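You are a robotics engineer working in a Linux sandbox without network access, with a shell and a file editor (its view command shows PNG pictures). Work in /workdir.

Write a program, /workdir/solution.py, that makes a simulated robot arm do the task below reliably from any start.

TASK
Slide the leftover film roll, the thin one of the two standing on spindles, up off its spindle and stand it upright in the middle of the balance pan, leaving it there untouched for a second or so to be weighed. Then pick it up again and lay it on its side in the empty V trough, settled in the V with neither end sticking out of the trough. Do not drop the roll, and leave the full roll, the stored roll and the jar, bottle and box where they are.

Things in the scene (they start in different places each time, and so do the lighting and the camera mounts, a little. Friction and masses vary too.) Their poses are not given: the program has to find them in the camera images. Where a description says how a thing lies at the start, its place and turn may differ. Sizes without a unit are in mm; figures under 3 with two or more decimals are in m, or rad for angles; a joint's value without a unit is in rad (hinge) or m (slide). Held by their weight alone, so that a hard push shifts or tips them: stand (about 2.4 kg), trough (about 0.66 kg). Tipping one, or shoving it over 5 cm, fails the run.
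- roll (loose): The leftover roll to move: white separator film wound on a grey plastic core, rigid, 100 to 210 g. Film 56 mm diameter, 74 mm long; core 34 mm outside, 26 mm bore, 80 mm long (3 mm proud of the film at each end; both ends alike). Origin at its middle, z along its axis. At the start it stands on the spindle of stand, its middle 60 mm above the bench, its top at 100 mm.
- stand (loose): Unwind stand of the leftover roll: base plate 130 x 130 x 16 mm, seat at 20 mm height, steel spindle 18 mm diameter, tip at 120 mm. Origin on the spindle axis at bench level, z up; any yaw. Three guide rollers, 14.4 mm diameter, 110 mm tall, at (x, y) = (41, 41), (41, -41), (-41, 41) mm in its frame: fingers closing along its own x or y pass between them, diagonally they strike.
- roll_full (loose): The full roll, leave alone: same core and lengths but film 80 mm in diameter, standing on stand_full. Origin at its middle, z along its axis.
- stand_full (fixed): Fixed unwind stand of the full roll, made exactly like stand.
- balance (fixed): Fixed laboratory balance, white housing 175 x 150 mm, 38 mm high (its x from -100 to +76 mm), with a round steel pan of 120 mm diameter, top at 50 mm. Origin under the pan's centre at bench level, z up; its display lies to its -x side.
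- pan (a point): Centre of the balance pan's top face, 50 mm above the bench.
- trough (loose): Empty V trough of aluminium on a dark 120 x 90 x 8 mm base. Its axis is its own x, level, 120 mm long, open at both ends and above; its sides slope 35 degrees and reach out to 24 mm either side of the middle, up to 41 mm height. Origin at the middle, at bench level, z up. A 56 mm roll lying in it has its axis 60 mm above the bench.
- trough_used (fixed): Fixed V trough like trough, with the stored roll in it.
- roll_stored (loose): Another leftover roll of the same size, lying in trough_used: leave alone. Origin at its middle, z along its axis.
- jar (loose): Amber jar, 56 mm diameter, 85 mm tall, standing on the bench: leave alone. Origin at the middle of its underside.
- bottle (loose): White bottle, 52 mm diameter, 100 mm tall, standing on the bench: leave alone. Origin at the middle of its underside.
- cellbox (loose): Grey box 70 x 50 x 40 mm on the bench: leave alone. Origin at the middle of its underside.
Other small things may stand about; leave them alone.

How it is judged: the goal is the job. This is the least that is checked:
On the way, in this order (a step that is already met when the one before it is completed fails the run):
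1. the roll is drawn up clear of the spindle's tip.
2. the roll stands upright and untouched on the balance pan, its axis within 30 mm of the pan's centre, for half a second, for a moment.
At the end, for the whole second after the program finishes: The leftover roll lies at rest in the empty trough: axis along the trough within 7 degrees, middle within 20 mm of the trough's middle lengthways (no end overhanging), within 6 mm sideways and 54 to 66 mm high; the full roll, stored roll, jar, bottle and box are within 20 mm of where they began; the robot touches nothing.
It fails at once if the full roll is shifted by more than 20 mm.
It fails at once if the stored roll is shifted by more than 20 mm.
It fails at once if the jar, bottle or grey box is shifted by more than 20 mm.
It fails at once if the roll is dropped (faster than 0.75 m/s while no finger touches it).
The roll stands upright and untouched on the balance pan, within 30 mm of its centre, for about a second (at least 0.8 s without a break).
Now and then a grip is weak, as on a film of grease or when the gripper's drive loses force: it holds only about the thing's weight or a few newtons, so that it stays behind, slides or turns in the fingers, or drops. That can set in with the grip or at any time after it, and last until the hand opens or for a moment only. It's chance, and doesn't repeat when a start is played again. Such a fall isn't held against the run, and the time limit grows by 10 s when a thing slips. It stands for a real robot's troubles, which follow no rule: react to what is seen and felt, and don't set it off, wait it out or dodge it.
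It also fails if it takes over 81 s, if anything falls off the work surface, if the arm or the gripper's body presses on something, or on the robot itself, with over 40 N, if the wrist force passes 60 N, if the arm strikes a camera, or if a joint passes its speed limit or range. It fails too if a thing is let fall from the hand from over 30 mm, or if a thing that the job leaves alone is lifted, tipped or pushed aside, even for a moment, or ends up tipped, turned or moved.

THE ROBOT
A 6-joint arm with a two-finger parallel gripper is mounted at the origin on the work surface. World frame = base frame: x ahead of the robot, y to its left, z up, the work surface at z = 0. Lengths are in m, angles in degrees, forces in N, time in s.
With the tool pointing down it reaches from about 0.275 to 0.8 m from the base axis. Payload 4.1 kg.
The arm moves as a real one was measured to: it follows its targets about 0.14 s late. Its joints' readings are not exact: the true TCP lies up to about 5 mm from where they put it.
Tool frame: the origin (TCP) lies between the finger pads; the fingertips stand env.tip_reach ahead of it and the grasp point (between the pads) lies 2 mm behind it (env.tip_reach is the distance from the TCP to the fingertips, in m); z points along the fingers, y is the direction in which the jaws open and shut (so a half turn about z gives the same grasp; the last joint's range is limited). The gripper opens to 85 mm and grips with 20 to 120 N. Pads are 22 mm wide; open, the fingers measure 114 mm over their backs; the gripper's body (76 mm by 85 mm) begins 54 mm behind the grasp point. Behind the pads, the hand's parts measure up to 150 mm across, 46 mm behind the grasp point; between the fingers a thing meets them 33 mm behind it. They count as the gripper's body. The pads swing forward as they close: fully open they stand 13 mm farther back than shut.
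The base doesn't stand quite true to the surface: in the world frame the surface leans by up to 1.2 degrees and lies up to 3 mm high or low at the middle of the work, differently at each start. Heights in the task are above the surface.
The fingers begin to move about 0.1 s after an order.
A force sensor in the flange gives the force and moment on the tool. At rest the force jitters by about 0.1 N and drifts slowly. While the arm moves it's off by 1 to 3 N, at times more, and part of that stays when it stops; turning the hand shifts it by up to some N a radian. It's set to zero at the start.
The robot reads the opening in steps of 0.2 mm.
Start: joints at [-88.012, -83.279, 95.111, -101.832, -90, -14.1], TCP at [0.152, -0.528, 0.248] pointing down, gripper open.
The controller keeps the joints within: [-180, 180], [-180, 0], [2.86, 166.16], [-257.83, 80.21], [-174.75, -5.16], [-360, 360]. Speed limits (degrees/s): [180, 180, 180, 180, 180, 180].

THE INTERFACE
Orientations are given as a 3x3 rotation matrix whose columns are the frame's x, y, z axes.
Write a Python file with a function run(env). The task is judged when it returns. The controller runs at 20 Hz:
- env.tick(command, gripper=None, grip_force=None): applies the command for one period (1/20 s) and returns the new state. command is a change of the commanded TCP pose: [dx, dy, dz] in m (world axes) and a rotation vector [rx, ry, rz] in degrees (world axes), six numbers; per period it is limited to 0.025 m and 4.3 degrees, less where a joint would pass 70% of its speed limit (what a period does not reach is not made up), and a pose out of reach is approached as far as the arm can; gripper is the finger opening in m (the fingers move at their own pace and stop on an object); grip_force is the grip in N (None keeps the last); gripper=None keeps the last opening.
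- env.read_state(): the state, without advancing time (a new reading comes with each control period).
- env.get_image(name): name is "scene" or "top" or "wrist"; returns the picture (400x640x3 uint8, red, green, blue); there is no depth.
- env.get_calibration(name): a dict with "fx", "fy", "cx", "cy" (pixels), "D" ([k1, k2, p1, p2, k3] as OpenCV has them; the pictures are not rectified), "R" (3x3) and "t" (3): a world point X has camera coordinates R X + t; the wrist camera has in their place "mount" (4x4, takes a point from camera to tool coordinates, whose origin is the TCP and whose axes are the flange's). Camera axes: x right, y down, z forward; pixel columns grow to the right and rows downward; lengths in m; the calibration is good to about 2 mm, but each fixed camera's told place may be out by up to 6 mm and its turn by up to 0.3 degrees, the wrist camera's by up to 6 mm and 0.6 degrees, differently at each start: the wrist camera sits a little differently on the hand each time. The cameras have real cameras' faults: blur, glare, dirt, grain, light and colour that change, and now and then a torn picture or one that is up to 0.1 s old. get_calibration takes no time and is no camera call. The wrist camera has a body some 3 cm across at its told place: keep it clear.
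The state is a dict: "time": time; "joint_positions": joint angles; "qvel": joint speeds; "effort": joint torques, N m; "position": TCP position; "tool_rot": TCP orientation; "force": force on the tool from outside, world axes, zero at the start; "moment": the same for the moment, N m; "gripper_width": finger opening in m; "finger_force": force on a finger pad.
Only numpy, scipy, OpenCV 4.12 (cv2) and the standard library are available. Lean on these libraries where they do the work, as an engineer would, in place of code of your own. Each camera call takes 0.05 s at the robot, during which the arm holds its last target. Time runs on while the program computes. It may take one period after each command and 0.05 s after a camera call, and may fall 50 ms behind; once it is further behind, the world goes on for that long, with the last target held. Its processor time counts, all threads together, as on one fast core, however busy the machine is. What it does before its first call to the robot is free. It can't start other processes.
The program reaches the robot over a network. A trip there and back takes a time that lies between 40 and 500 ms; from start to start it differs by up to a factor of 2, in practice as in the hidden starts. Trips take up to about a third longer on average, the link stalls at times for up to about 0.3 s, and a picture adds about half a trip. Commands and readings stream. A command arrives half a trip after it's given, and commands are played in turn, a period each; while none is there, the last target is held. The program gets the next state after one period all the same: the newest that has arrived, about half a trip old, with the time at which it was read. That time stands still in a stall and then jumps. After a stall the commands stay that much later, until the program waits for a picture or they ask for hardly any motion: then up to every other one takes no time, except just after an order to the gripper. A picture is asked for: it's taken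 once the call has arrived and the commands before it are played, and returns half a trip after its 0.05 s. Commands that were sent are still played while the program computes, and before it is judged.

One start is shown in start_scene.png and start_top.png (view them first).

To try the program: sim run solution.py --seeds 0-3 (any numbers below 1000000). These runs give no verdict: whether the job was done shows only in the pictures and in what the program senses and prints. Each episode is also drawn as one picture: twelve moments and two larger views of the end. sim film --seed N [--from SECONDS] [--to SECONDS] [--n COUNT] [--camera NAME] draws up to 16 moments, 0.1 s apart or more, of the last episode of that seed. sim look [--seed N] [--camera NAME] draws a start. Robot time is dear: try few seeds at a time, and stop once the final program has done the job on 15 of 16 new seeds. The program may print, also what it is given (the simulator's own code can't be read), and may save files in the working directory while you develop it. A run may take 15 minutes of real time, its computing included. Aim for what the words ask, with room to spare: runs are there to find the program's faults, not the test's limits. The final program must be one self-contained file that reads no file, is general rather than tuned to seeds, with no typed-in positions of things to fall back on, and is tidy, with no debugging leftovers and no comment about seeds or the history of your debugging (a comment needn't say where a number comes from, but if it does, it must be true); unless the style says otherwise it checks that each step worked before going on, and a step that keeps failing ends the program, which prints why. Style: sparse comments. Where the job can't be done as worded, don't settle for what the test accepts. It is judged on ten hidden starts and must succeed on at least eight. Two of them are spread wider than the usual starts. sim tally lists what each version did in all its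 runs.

View /workdir/start_scene.png

View /workdir/start_top.png

```bash
cd /workdir; ls -la; sim --help; sim run --help; sim look --help; sim film --help; nproc; python3 -c "import cv2,scipy,numpy;print(cv2.__version__,scipy.__version__,numpy.__version__)"
```

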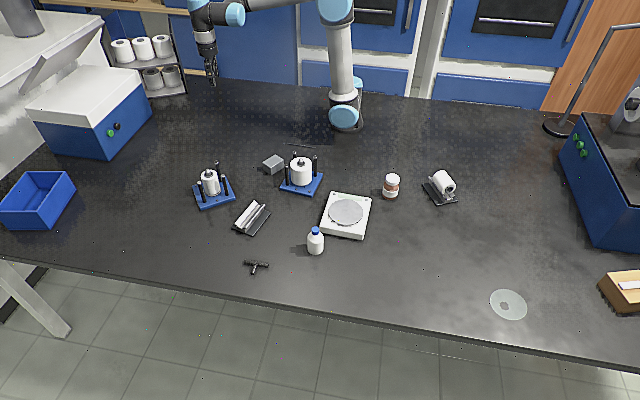

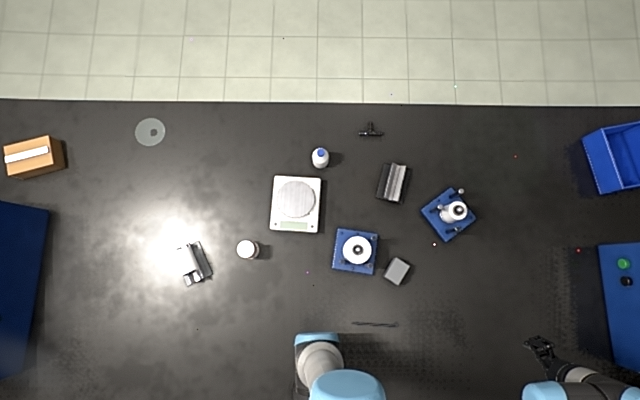

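```text
total 724
drwxr-xr-x  3 agent agent   4096 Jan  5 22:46 .
drwxr-xr-x 23 root  root    4096 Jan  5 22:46 ..
drwxr-xr-x  2 agent agent   4096 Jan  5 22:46 pics
-rw-r--r--  1 agent agent 415233 Jan  1  1970 start_scene.png
-rw-r--r--  1 agent agent 307582 Jan  1  1970 start_top.png
usage: sim [-h] {run,look,film,tally} ...

positional arguments:
  {run,look,film,tally}

options:
  -h, --help            show this help message and exit
usage: sim run [-h] [--seeds SEEDS] [--film] program

positional arguments:
  program

options:
  -h, --help     show this help message and exit
  --seeds SEEDS
  --film
usage: sim look [-h] [--seed SEED] [--camera CAMERA]

options:
  -h, --help       show this help message and exit
  --seed SEED
  --camera CAMERA
usage: sim film [-h] [--seed SEED] [--from START] [--to STOP] [--n N]
                [--camera CAMERA]

options:
  -h, --help       show this help message and exit
  --seed SEED
  --from START
  --to STOP
  --n N
  --camera CAMERA
4
4.12.0 1.16.1 2.3.5
```

```bash
cd /workdir; mkdir -p dev; cat > dev/probe.py <<'E'
import numpy as np, cv2, pickle, time
def run(env):
    s=env.read_state(); print(s, env.tip_reach)
    print([a for a in dir(env) if not a.startswith('_')])
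    for n in ("scene","top","wrist"):
        print(n, env.get_calibration(n))
        im=env.get_image(n); print(env.read_state()['time'])
        cv2.imwrite(f'dev/p_{n}.png', im[...,::-1])
E
time sim run dev/probe.py --seeds 0; for s in 1 2 3 4 5 6; do sim look --seed $s --camera top; done; ls pics dev
```

```text
seed 0: ran (1.71 s)
  peaks (forces smoothed over 0.04 s; joint_speed as a share of its limit): {'wrist_N': 0.02, 'joint_speed': 0.0}
  printed:
    {'time': 0.0, 'joint_positions': array([ -88.01250528,  -83.27941552,   95.11213991, -101.83155975,
            -90.00021046,  -14.1023248 ]), 'qvel': array([ 0.04489299, -0.01109609, -0.11453718,  0.02754959, -0.05335065,
            0.01334478]), 'effort': array([-1.45252553e-01, -2.73028646e+01, -2.27610301e+01, -2.57046129e+00,
           -1.25725048e-03,  1.26987464e-02]), 'position': array([ 0.15241755, -0.52843351,  0.24829605]), 'tool_rot': array([[ 2.77143935e-01, -9.60828413e-01, -4.37595648e-06],
           [-9.60828413e-01, -2.77143935e-01,  2.01871749e-05],
           [-2.06091810e-05, -1.39020977e-06, -1.00000000e+00]]), 'force': array([0., 0., 0.]), 'moment': array([-3.44680031e-05, -4.84975816e-04,  2.93366915e-04]), 'finger_force': 0.0, 'gripper_width': 0.0854} 0.017
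    ['PlanningError', 'get_calibration', 'get_image', 'read_state', 'tick', 'tip_reach']
    scene {'fx': 383.9555555555556, 'fy': 384.07222222222225, 'cx': 321.6166666666666, 'cy': 199.9611111111111, 'D': array([0., 0., 0., 0., 0.]), 'R': array([[-0.1749935 ,  0.98440869,  0.0177992 ],
           [ 0.71009725,  0.13871198, -0.69030492],
           [-0.68201112, -0.10815971, -0.72329959]]), 't': array([ 0.08570479, -0.35835481,  1.75904449])}
    0.1083
    top {'fx': 365.2888888888889, 'fy': 365.2888888888889, 'cx': 319.5, 'cy': 199.5, 'D': array([-0.05,  0.06,  0.  ,  0.  ,  0.  ]), 'R': array([[-0.00729068, -0.99992946, -0.00937659],
           [-0.98128671,  0.00895841, -0.19234379],
           [ 0.19241422,  0.00779881, -0.98128281]]), 't': array([-6.54535434e-04,  5.80695185e-01,  1.09785104e+00])}
    0.25
    wrist {'fx': 356.8666666666667, 'fy': 357.33333333333337, 'cx': 319.5, 'cy': 199.5, 'D': array([-0.09101,  0.055  ,  0.     ,  0.     ,  0.     ]), 'mount': array([[ 8.74799818e-05, -9.44625876e-01, -3.28149275e-01,
             8.45629123e-02],
           [ 9.99999949e-01,  1.82994178e-04, -2.60189692e-04,
            -1.94547126e-02],
           [ 3.05831323e-04, -3.28149236e-01,  9.44625844e-01,
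            -1.25210277e-01],
           [ 0.00000000e+00,  0.00000000e+00,  0.00000000e+00,
             1.00000000e+00]])}
    0.3833
1 run
picture: /workdir/pics/look_1.png
picture: /workdir/pics/look_2.png
picture: /workdir/pics/look_3.png
picture: /workdir/pics/look_4.png
picture: /workdir/pics/look_5.png
picture: /workdir/pics/look_6.png
dev:
p_scene.png
p_top.png
p_wrist.png
probe.py

pics:
look_1.png
look_2.png
look_3.png
look_4.png
look_5.png
look_6.png

real	0m8.796s
user	0m0.033s
sys	0m0.021s
```

```bash
cd /workdir; for s in 7 8 9 10 11 12; do sim look --seed $s --camera top; done; python3 -c "
import cv2,numpy as np
ims=[cv2.imread(f'pics/look_{i}.png') for i in range(1,13)]
print(ims[0].shape)
cv2.imwrite('dev/m.png',np.vstack([np.hstack(ims[i:i+3]) for i in range(0,12,3)]))"
```

View /workdir/dev/m.png

View /workdir/dev/p_wrist.png

```text
picture: /workdir/pics/look_7.png
picture: /workdir/pics/look_8.png
picture: /workdir/pics/look_9.png
picture: /workdir/pics/look_10.png
picture: /workdir/pics/look_11.png
picture: /workdir/pics/look_12.png
(400, 640, 3)
```

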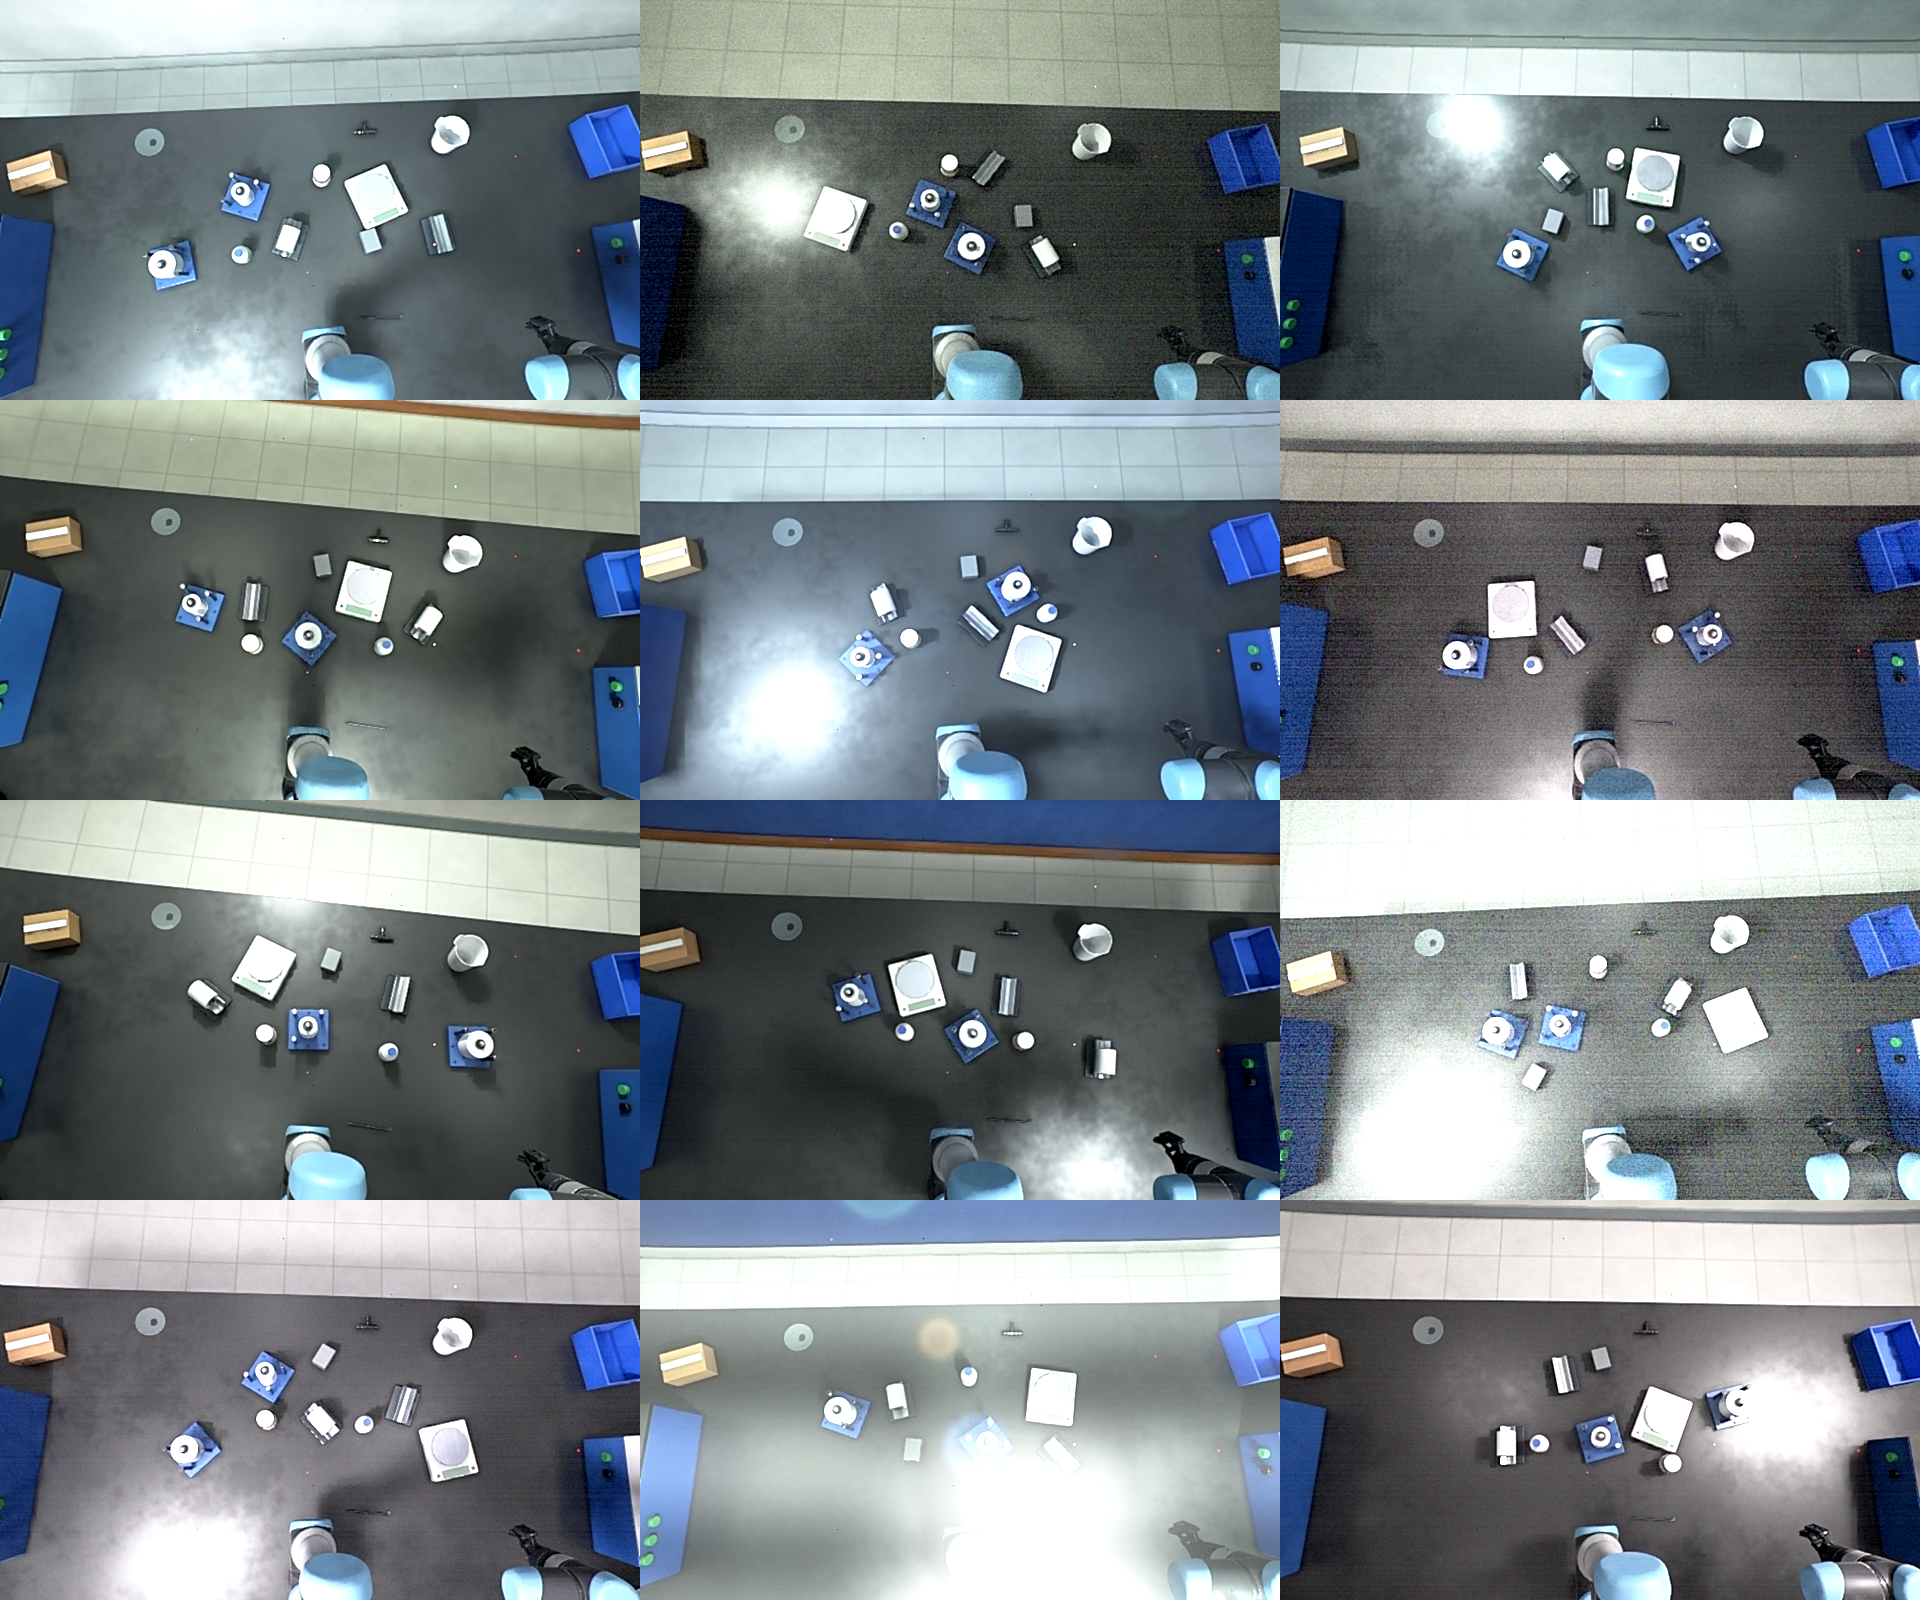

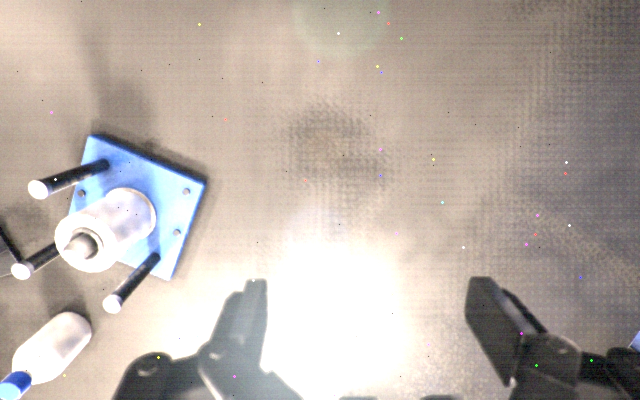

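```bash
cd /workdir; mkdir -p dev/data; cat > dev/probe.py <<'E'
import numpy as np, cv2, pickle, time
from scipy.spatial.transform import Rotation as Rot
def pose(az,r,z,tilt,yaw=0):
    Rz=Rot.from_euler('z',az,degrees=True).as_matrix()
    return Rz@[r,0,z], Rz@Rot.from_euler('y',-tilt,degrees=True).as_matrix()@Rot.from_euler('z',yaw,degrees=True).as_matrix()@np.diag([1.,-1,-1])
def run(env):
    s=env.read_state(); P=[s['position'].copy(),s['tool_rot'].copy()]; log=[]
    def go(p,R,g=None):
        st=env.tick(np.r_[p-P[0],Rot.from_matrix(R@P[1].T).as_rotvec(degrees=True)],g); P[:]=p,R; log.append((p,R,st))
    D={'cal':{n:env.get_calibration(n) for n in ("scene","top","wrist")},'views':[]}
    def snap(n): 
        t=env.read_state()['time'];im=env.get_image(n); D['views'].append((n,im,env.read_state())); print(round(env.read_state()['time']-t,2),end=' ')
    for n in ("scene","top"): snap(n)
    a=np.array([-73.9,.55,.248,0,0])
    for b in ([-48,.53,.38,10,0],[-16,.53,.38,10,0],[16,.53,.38,10,0],[48,.53,.38,10,0]):
        b=np.array(b)
        for u in np.linspace(0,1,26)[1:]:
            go(*pose(*(a+(b-a)*(3*u*u-2*u**3))))
        for i in range(8): go(*P)
        snap('wrist'); a=b
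    print(env.read_state()['position']-P[0])
    for i in range(20): go(*P,0.056)
    snap('wrist')
    for i in range(20): go(*P,0.0)
    snap('wrist')
    D['log']=log
    pickle.dump(D,open(f'dev/data/s_{abs(D["cal"]["top"]["t"][0])*1e7:.0f}.pkl','wb')); print(f'{abs(D["cal"]["top"]["t"][0])*1e7:.0f}')
E
time sim run dev/probe.py --seeds 0,2,4,6,9,11,12,13; ls dev/data
```

```text
seed 0: ran (11.01 s)
  peaks (forces smoothed over 0.04 s; joint_speed as a share of its limit): {'wrist_N': 1.07, 'joint_speed': 0.21}
  printed:
    0.11 0.14 0.14 0.15 0.14 0.13 [ 1.24710570e-05 -7.75351299e-06 -3.83803149e-06]
    0.14 0.13 6545
seed 2: ran (10.82 s)
  peaks (forces smoothed over 0.04 s; joint_speed as a share of its limit): {'wrist_N': 1.07, 'joint_speed': 0.21}
  printed:
    0.09 0.12 0.12 0.12 0.12 0.12 [ 1.21596315e-06 -7.57351915e-06  1.99945701e-06]
    0.12 0.11 126319
seed 4: ran (10.94 s)
  peaks (forces smoothed over 0.04 s; joint_speed as a share of its limit): {'wrist_N': 1.58, 'joint_speed': 0.21}
  printed:
    0.1 0.12 0.13 0.12 0.15 0.13 [-3.17421368e-06 -1.39769947e-05  5.97933492e-06]
    0.12 0.12 397139
seed 6: ran (10.84 s)
  peaks (forces smoothed over 0.04 s; joint_speed as a share of its limit): {'wrist_N': 1.06, 'joint_speed': 0.21}
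  printed:
    0.09 0.12 0.12 0.1 0.12 0.12 [ 9.78158927e-06 -9.43245880e-06 -8.43046172e-07]
    0.12 0.12 138917
seed 9: ran (10.98 s)
  peaks (forces smoothed over 0.04 s; joint_speed as a share of its limit): {'wrist_N': 1.07, 'joint_speed': 0.21}
  printed:
    0.11 0.13 0.15 0.13 0.13 0.13 [ 4.75476798e-06 -3.06054988e-05  1.19545666e-05]
    0.13 0.13 307508
seed 11: ran (10.83 s)
  peaks (forces smoothed over 0.04 s; joint_speed as a share of its limit): {'wrist_N': 1.07, 'joint_speed': 0.21}
  printed:
    0.09 0.12 0.12 0.12 0.12 0.12 [-5.12740968e-07 -1.52569647e-06 -1.53470509e-05]
    0.12 0.11 214106
seed 12: ran (10.97 s)
  peaks (forces smoothed over 0.04 s; joint_speed as a share of its limit): {'wrist_N': 1.07, 'joint_speed': 0.21}
  printed:
    0.1 0.13 0.13 0.13 0.14 0.13 [2.32594469e-06 1.10762930e-05 8.77767384e-06]
    0.13 0.14 40103
seed 13: ran (10.82 s)
  peaks (forces smoothed over 0.04 s; joint_speed as a share of its limit): {'wrist_N': 1.07, 'joint_speed': 0.21}
  printed:
    0.09 0.12 0.12 0.12 0.12 0.12 [ 1.24186083e-05 -1.50717823e-05 -2.99832133e-06]
    0.11 0.12 147966
seed 0 drawn, picture: /workdir/pics/film_9_0.png
seed 2 drawn, picture: /workdir/pics/film_9_2.png
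seed 4 drawn, picture: /workdir/pics/film_9_4.png
seed 6 drawn, picture: /workdir/pics/film_9_6.png
seed 9 drawn, picture: /workdir/pics/film_9_9.png
seed 11 drawn, picture: /workdir/pics/film_9_11.png
seed 12 drawn, picture: /workdir/pics/film_9_12.png
seed 13 drawn, picture: /workdir/pics/film_9_13.png
8 run
s_126319.pkl
s_138917.pkl
s_147966.pkl
s_214106.pkl
s_307508.pkl
s_397139.pkl
s_40103.pkl
s_6545.pkl

real	0m54.740s
user	0m0.038s
sys	0m0.000s
```

```bash
cd /workdir/dev/data; for p in 6545:0 126319:2 397139:4 138917:6 307508:9 214106:11 40103:12 147966:13; do mv s_${p%:*}.pkl s${p#*:}.pkl; done; cd ..; python3 -c "
import cv2,numpy as np,pickle
for k,ss in enumerate([(0,2,4),(6,9,11),(12,13)]):
  rows=[]
  for s in ss:
    D=pickle.load(open(f'data/s{s}.pkl','rb')); v=[x[1][...,::-1] for x in D['views']]
    print(D['cal']['wrist']['mount'][:3,3],D['cal']['wrist']['mount'][:3,2])
    rows+=[np.hstack(v[:3]),np.hstack(v[3:5]+[v[6]])]
  cv2.imwrite(f'm{k}.png',np.vstack(rows))
for p,R,s in D['log'][:70:2]: print(round(s['time'],2),np.round((s['position']-p)*1e3,1),s['force'].round(2))
for p,R,s in D['log'][-40:]: print(round(s['time'],2),s['gripper_width'],s['finger_force'])
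"
```

View /workdir/dev/m0.png

View /workdir/dev/m1.png

```text
[ 0.08456291 -0.01945471 -0.12521028] [-3.28149275e-01 -2.60189692e-04  9.44625844e-01]
[ 0.08455436 -0.01946001 -0.12522696] [-3.28149275e-01 -2.60189692e-04  9.44625844e-01]
[ 0.08456724 -0.01945697 -0.12521788] [-3.28149275e-01 -2.60189692e-04  9.44625844e-01]
[ 0.08456346 -0.01945668 -0.12521664] [-3.28149275e-01 -2.60189692e-04  9.44625844e-01]
[ 0.0845576  -0.01945873 -0.12522289] [-3.28149275e-01 -2.60189692e-04  9.44625844e-01]
[ 0.08456008 -0.01946126 -0.12523151] [-3.28149275e-01 -2.60189692e-04  9.44625844e-01]
[ 0.08455581 -0.01945636 -0.12521507] [-3.28149275e-01 -2.60189692e-04  9.44625844e-01]
[ 0.08455613 -0.01945997 -0.12522691] [-3.28149275e-01 -2.60189692e-04  9.44625844e-01]
0.26 [-1.2 -0.4 -0.3] [ 0.15  0.07 -0.07]
0.36 [-8.9 -3.4 -4.8] [-0.43 -0.23 -0.48]
0.46 [-19.5  -8.  -11.2] [-0.8  -0.24 -0.66]
0.56 [-29.  -12.9 -17. ] [ 0.25 -0.17 -0.97]
0.66 [-35.9 -17.8 -21.5] [-0.55 -0.46 -0.91]
0.76 [-40.1 -22.3 -24.6] [ 0.41 -0.86 -0.92]
0.86 [-41.5 -26.  -26.3] [ 1.11 -1.12 -0.11]
0.96 [-40.5 -28.4 -26.7] [-0.15 -2.26 -0.03]
1.06 [-37.3 -29.3 -25.7] [ 0.68 -1.51  0.39]
1.16 [-32.4 -28.  -23.2] [ 0.27 -0.83  0.46]
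1.26 [-26.  -24.5 -19.4] [-0.14  0.42 -0.6 ]
1.36 [-18.5 -18.6 -14.2] [ 0.01  0.7  -0.16]
1.46 [ -9.8 -10.2  -7.6] [ 0.52  0.34 -1.24]
1.56 [-3.1 -3.3 -2.3] [-0.02  0.14  0.3 ]
1.66 [-0.7 -0.8 -0.5] [ 0.24 -0.46  0.14]
1.76 [-0.2 -0.2 -0.1] [-0.14 -0.91  0.02]
1.86 [-0. -0. -0.] [ 0.08 -1.02 -0.4 ]
2.08 [-3.9 -3.6  0. ] [-0.16 -1.28 -0.44]
2.17 [-13.2 -12.4  -0. ] [-0.73 -1.47 -0.67]
2.27 [-22.4 -22.4  -0.1] [-0.12 -2.43 -0.27]
2.38 [-29.2 -31.8  -0. ] [-0.96 -1.76 -1.03]
2.48 [-33. -40.  -0.] [-0.27 -1.85  0.19]
2.58 [-33.7 -46.4  -0.1] [-0.86 -1.21 -0.07]
2.67 [-32.  -50.5  -0. ] [-0.44 -2.33 -0.62]
2.77 [-28.3 -51.9  -0. ] [ 0.37 -0.81  0.71]
2.88 [-23.4 -50.1  -0. ] [-0.03 -1.72  0.36]
2.98 [-18.1 -44.9   0. ] [ 0.84 -1.47 -0.57]
3.08 [-12.7 -36.2   0. ] [ 0.36 -1.52 -1.  ]
3.17 [ -7.6 -24.    0. ] [ 0.12 -1.03 -0.5 ]
3.27 [-3.  -9.9  0.1] [ 0.43 -1.12  0.77]
3.38 [-0.8 -2.6  0.1] [ 0.97 -1.42 -0.42]
3.48 [-0.2 -0.6  0. ] [-0.03 -1.59 -0.07]
3.58 [-0.  -0.1  0. ] [ 0.29 -2.15  0.24]
3.79 [-0.4 -1.3  0. ] [ 0.63 -2.14  0.12]
3.89 [ -3.  -10.8  -0. ] [ 0.11 -2.72  0.13]
7.33 0.0854 0.0
7.38 0.0854 0.0
7.43 0.084912 0.0
7.48 0.078812 0.0
7.53 0.07198 0.0
7.58 0.065148 0.0
7.63 0.057828 0.0
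7.68 0.056119999999999996 0.0
7.73 0.056119999999999996 0.0
7.78 0.056119999999999996 0.0
7.83 0.056119999999999996 0.0
7.88 0.056119999999999996 0.0
7.93 0.056119999999999996 0.0
7.98 0.056119999999999996 0.0
8.03 0.056119999999999996 0.0
8.08 0.056119999999999996 0.0
8.13 0.056119999999999996 0.0
8.18 0.056119999999999996 0.0
8.23 0.056119999999999996 0.0
8.28 0.056119999999999996 0.0
8.44 0.056119999999999996 0.0
8.49 0.056119999999999996 0.0
8.54 0.055388 0.0
8.59 0.049044 0.0
8.64 0.041479999999999996 0.0
8.69 0.033916 0.0
8.74 0.026595999999999998 0.0
8.79 0.019032 0.0
8.84 0.011467999999999999 0.0
8.89 0.003904 0.0
8.94 0.000244 0.0
8.99 0.0 0.0
9.04 0.0 0.0
9.09 0.0 0.0
9.14 0.0 0.0
9.19 0.0 0.0
9.24 0.0 0.0
9.29 0.0 0.0
9.34 0.0 0.0
9.39 0.0 0.0
```

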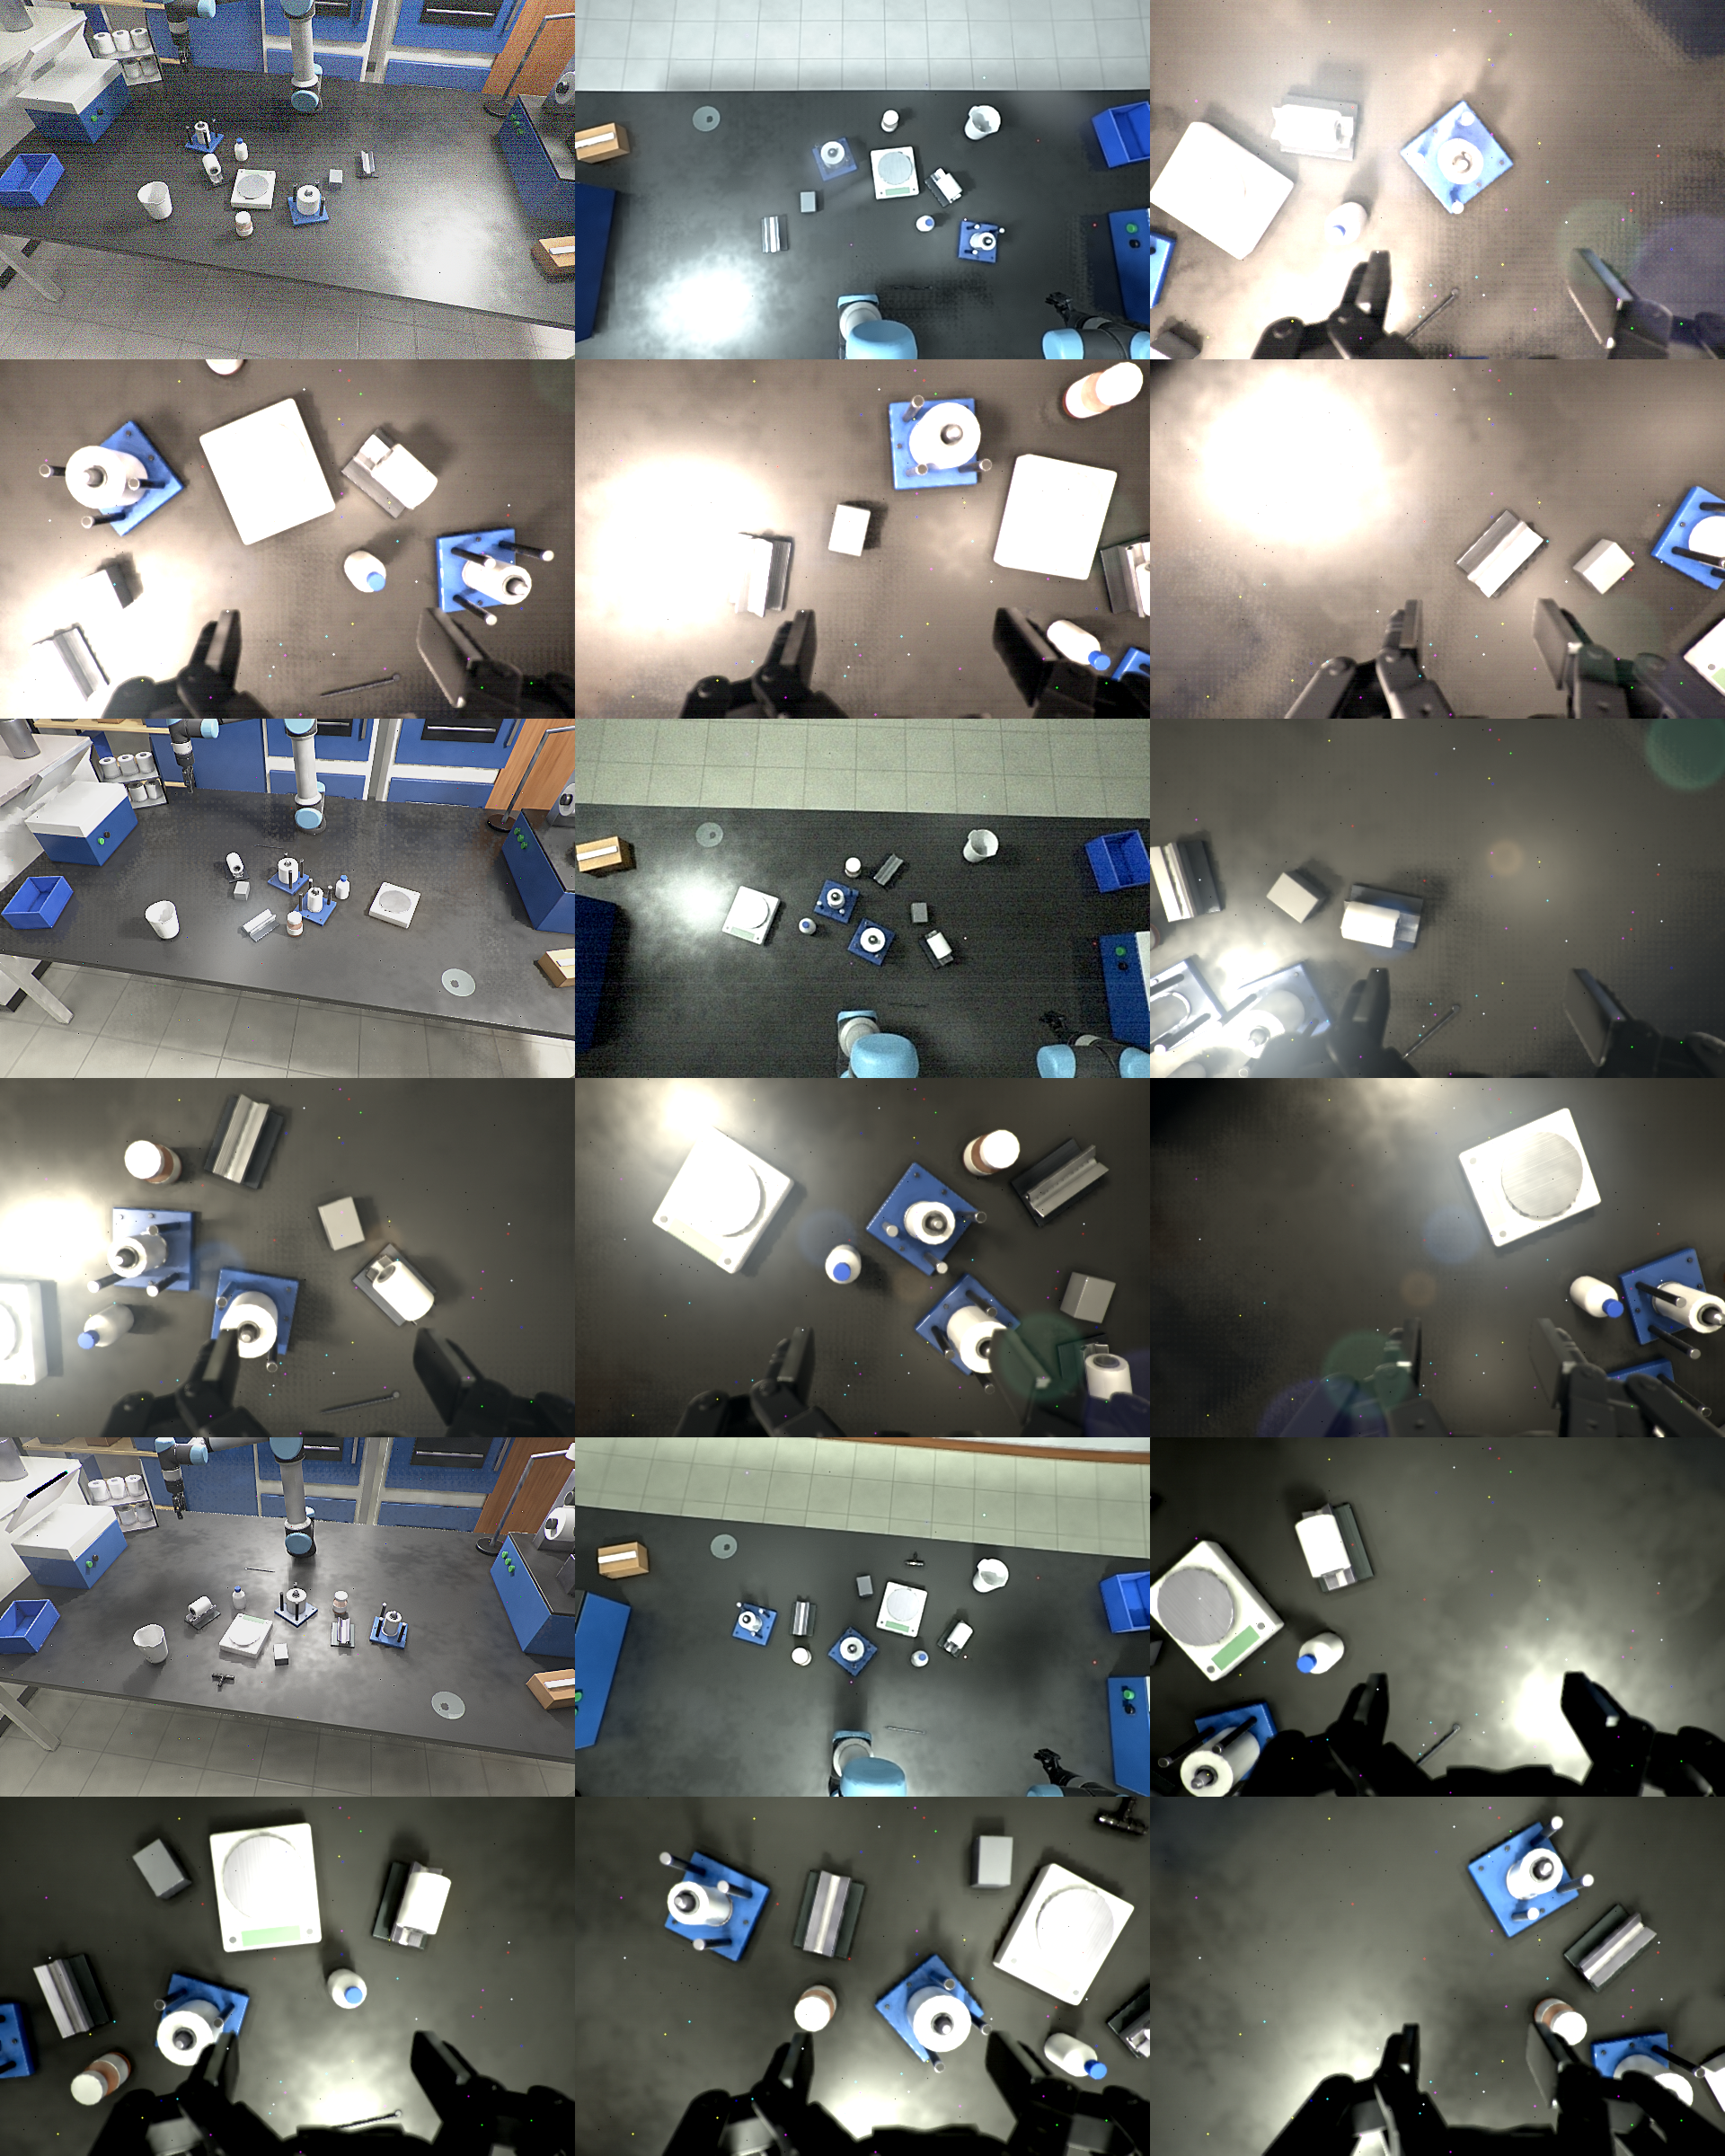

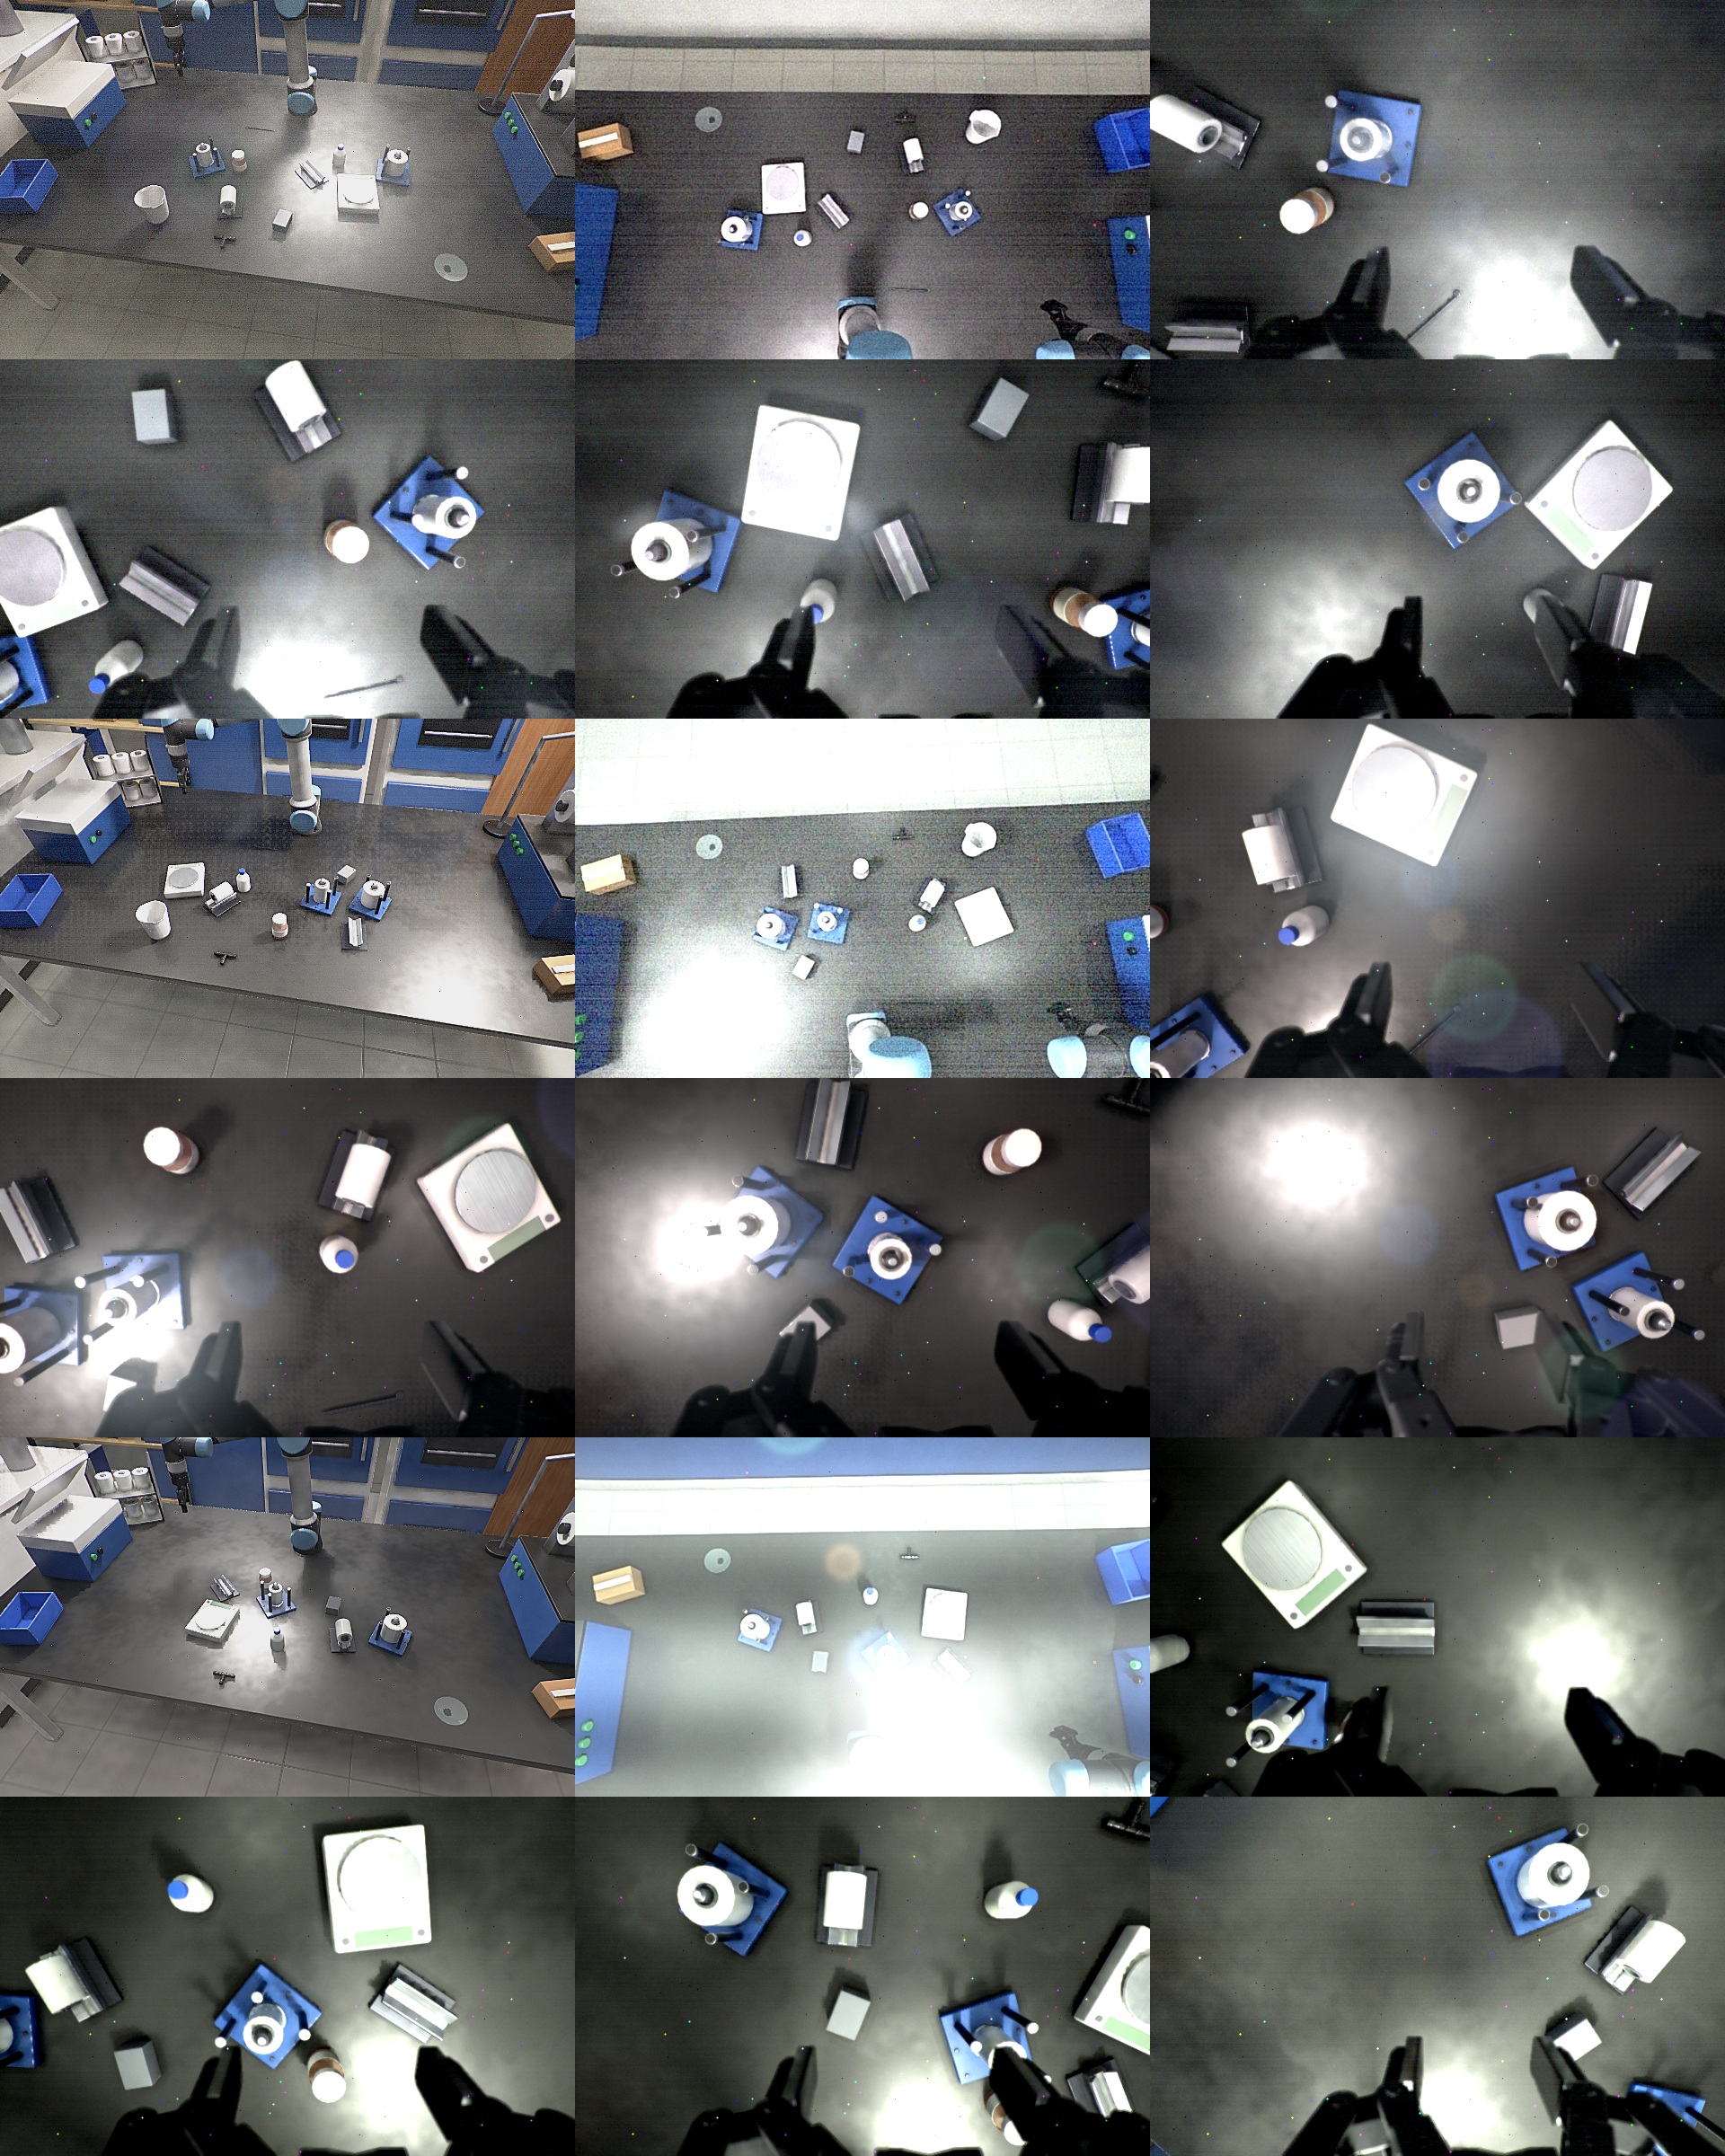

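```bash
cd /workdir/dev; python3 -c "
import cv2,numpy as np,pickle
def crop(s,v,x,y):
    D=pickle.load(open(f'data/s{s}.pkl','rb')); im=D['views'][v][1][...,::-1].copy()
    return cv2.resize(cv2.getRectSubPix(im,(160,160),(x,y)),None,fx=3,fy=3,interpolation=cv2.INTER_CUBIC)
a=[crop(4,4,283,130),crop(4,4,150,120),crop(11,2,275,210),crop(11,3,460,230),crop(11,3,330,280),crop(9,3,545,130),crop(9,2,150,190),crop(6,2,200,200)]
cv2.imwrite('m.png',np.vstack([np.hstack(a[:4]),np.hstack(a[4:])]))
"
```

View /workdir/dev/m.png

View /workdir/pics/film_9_4.png

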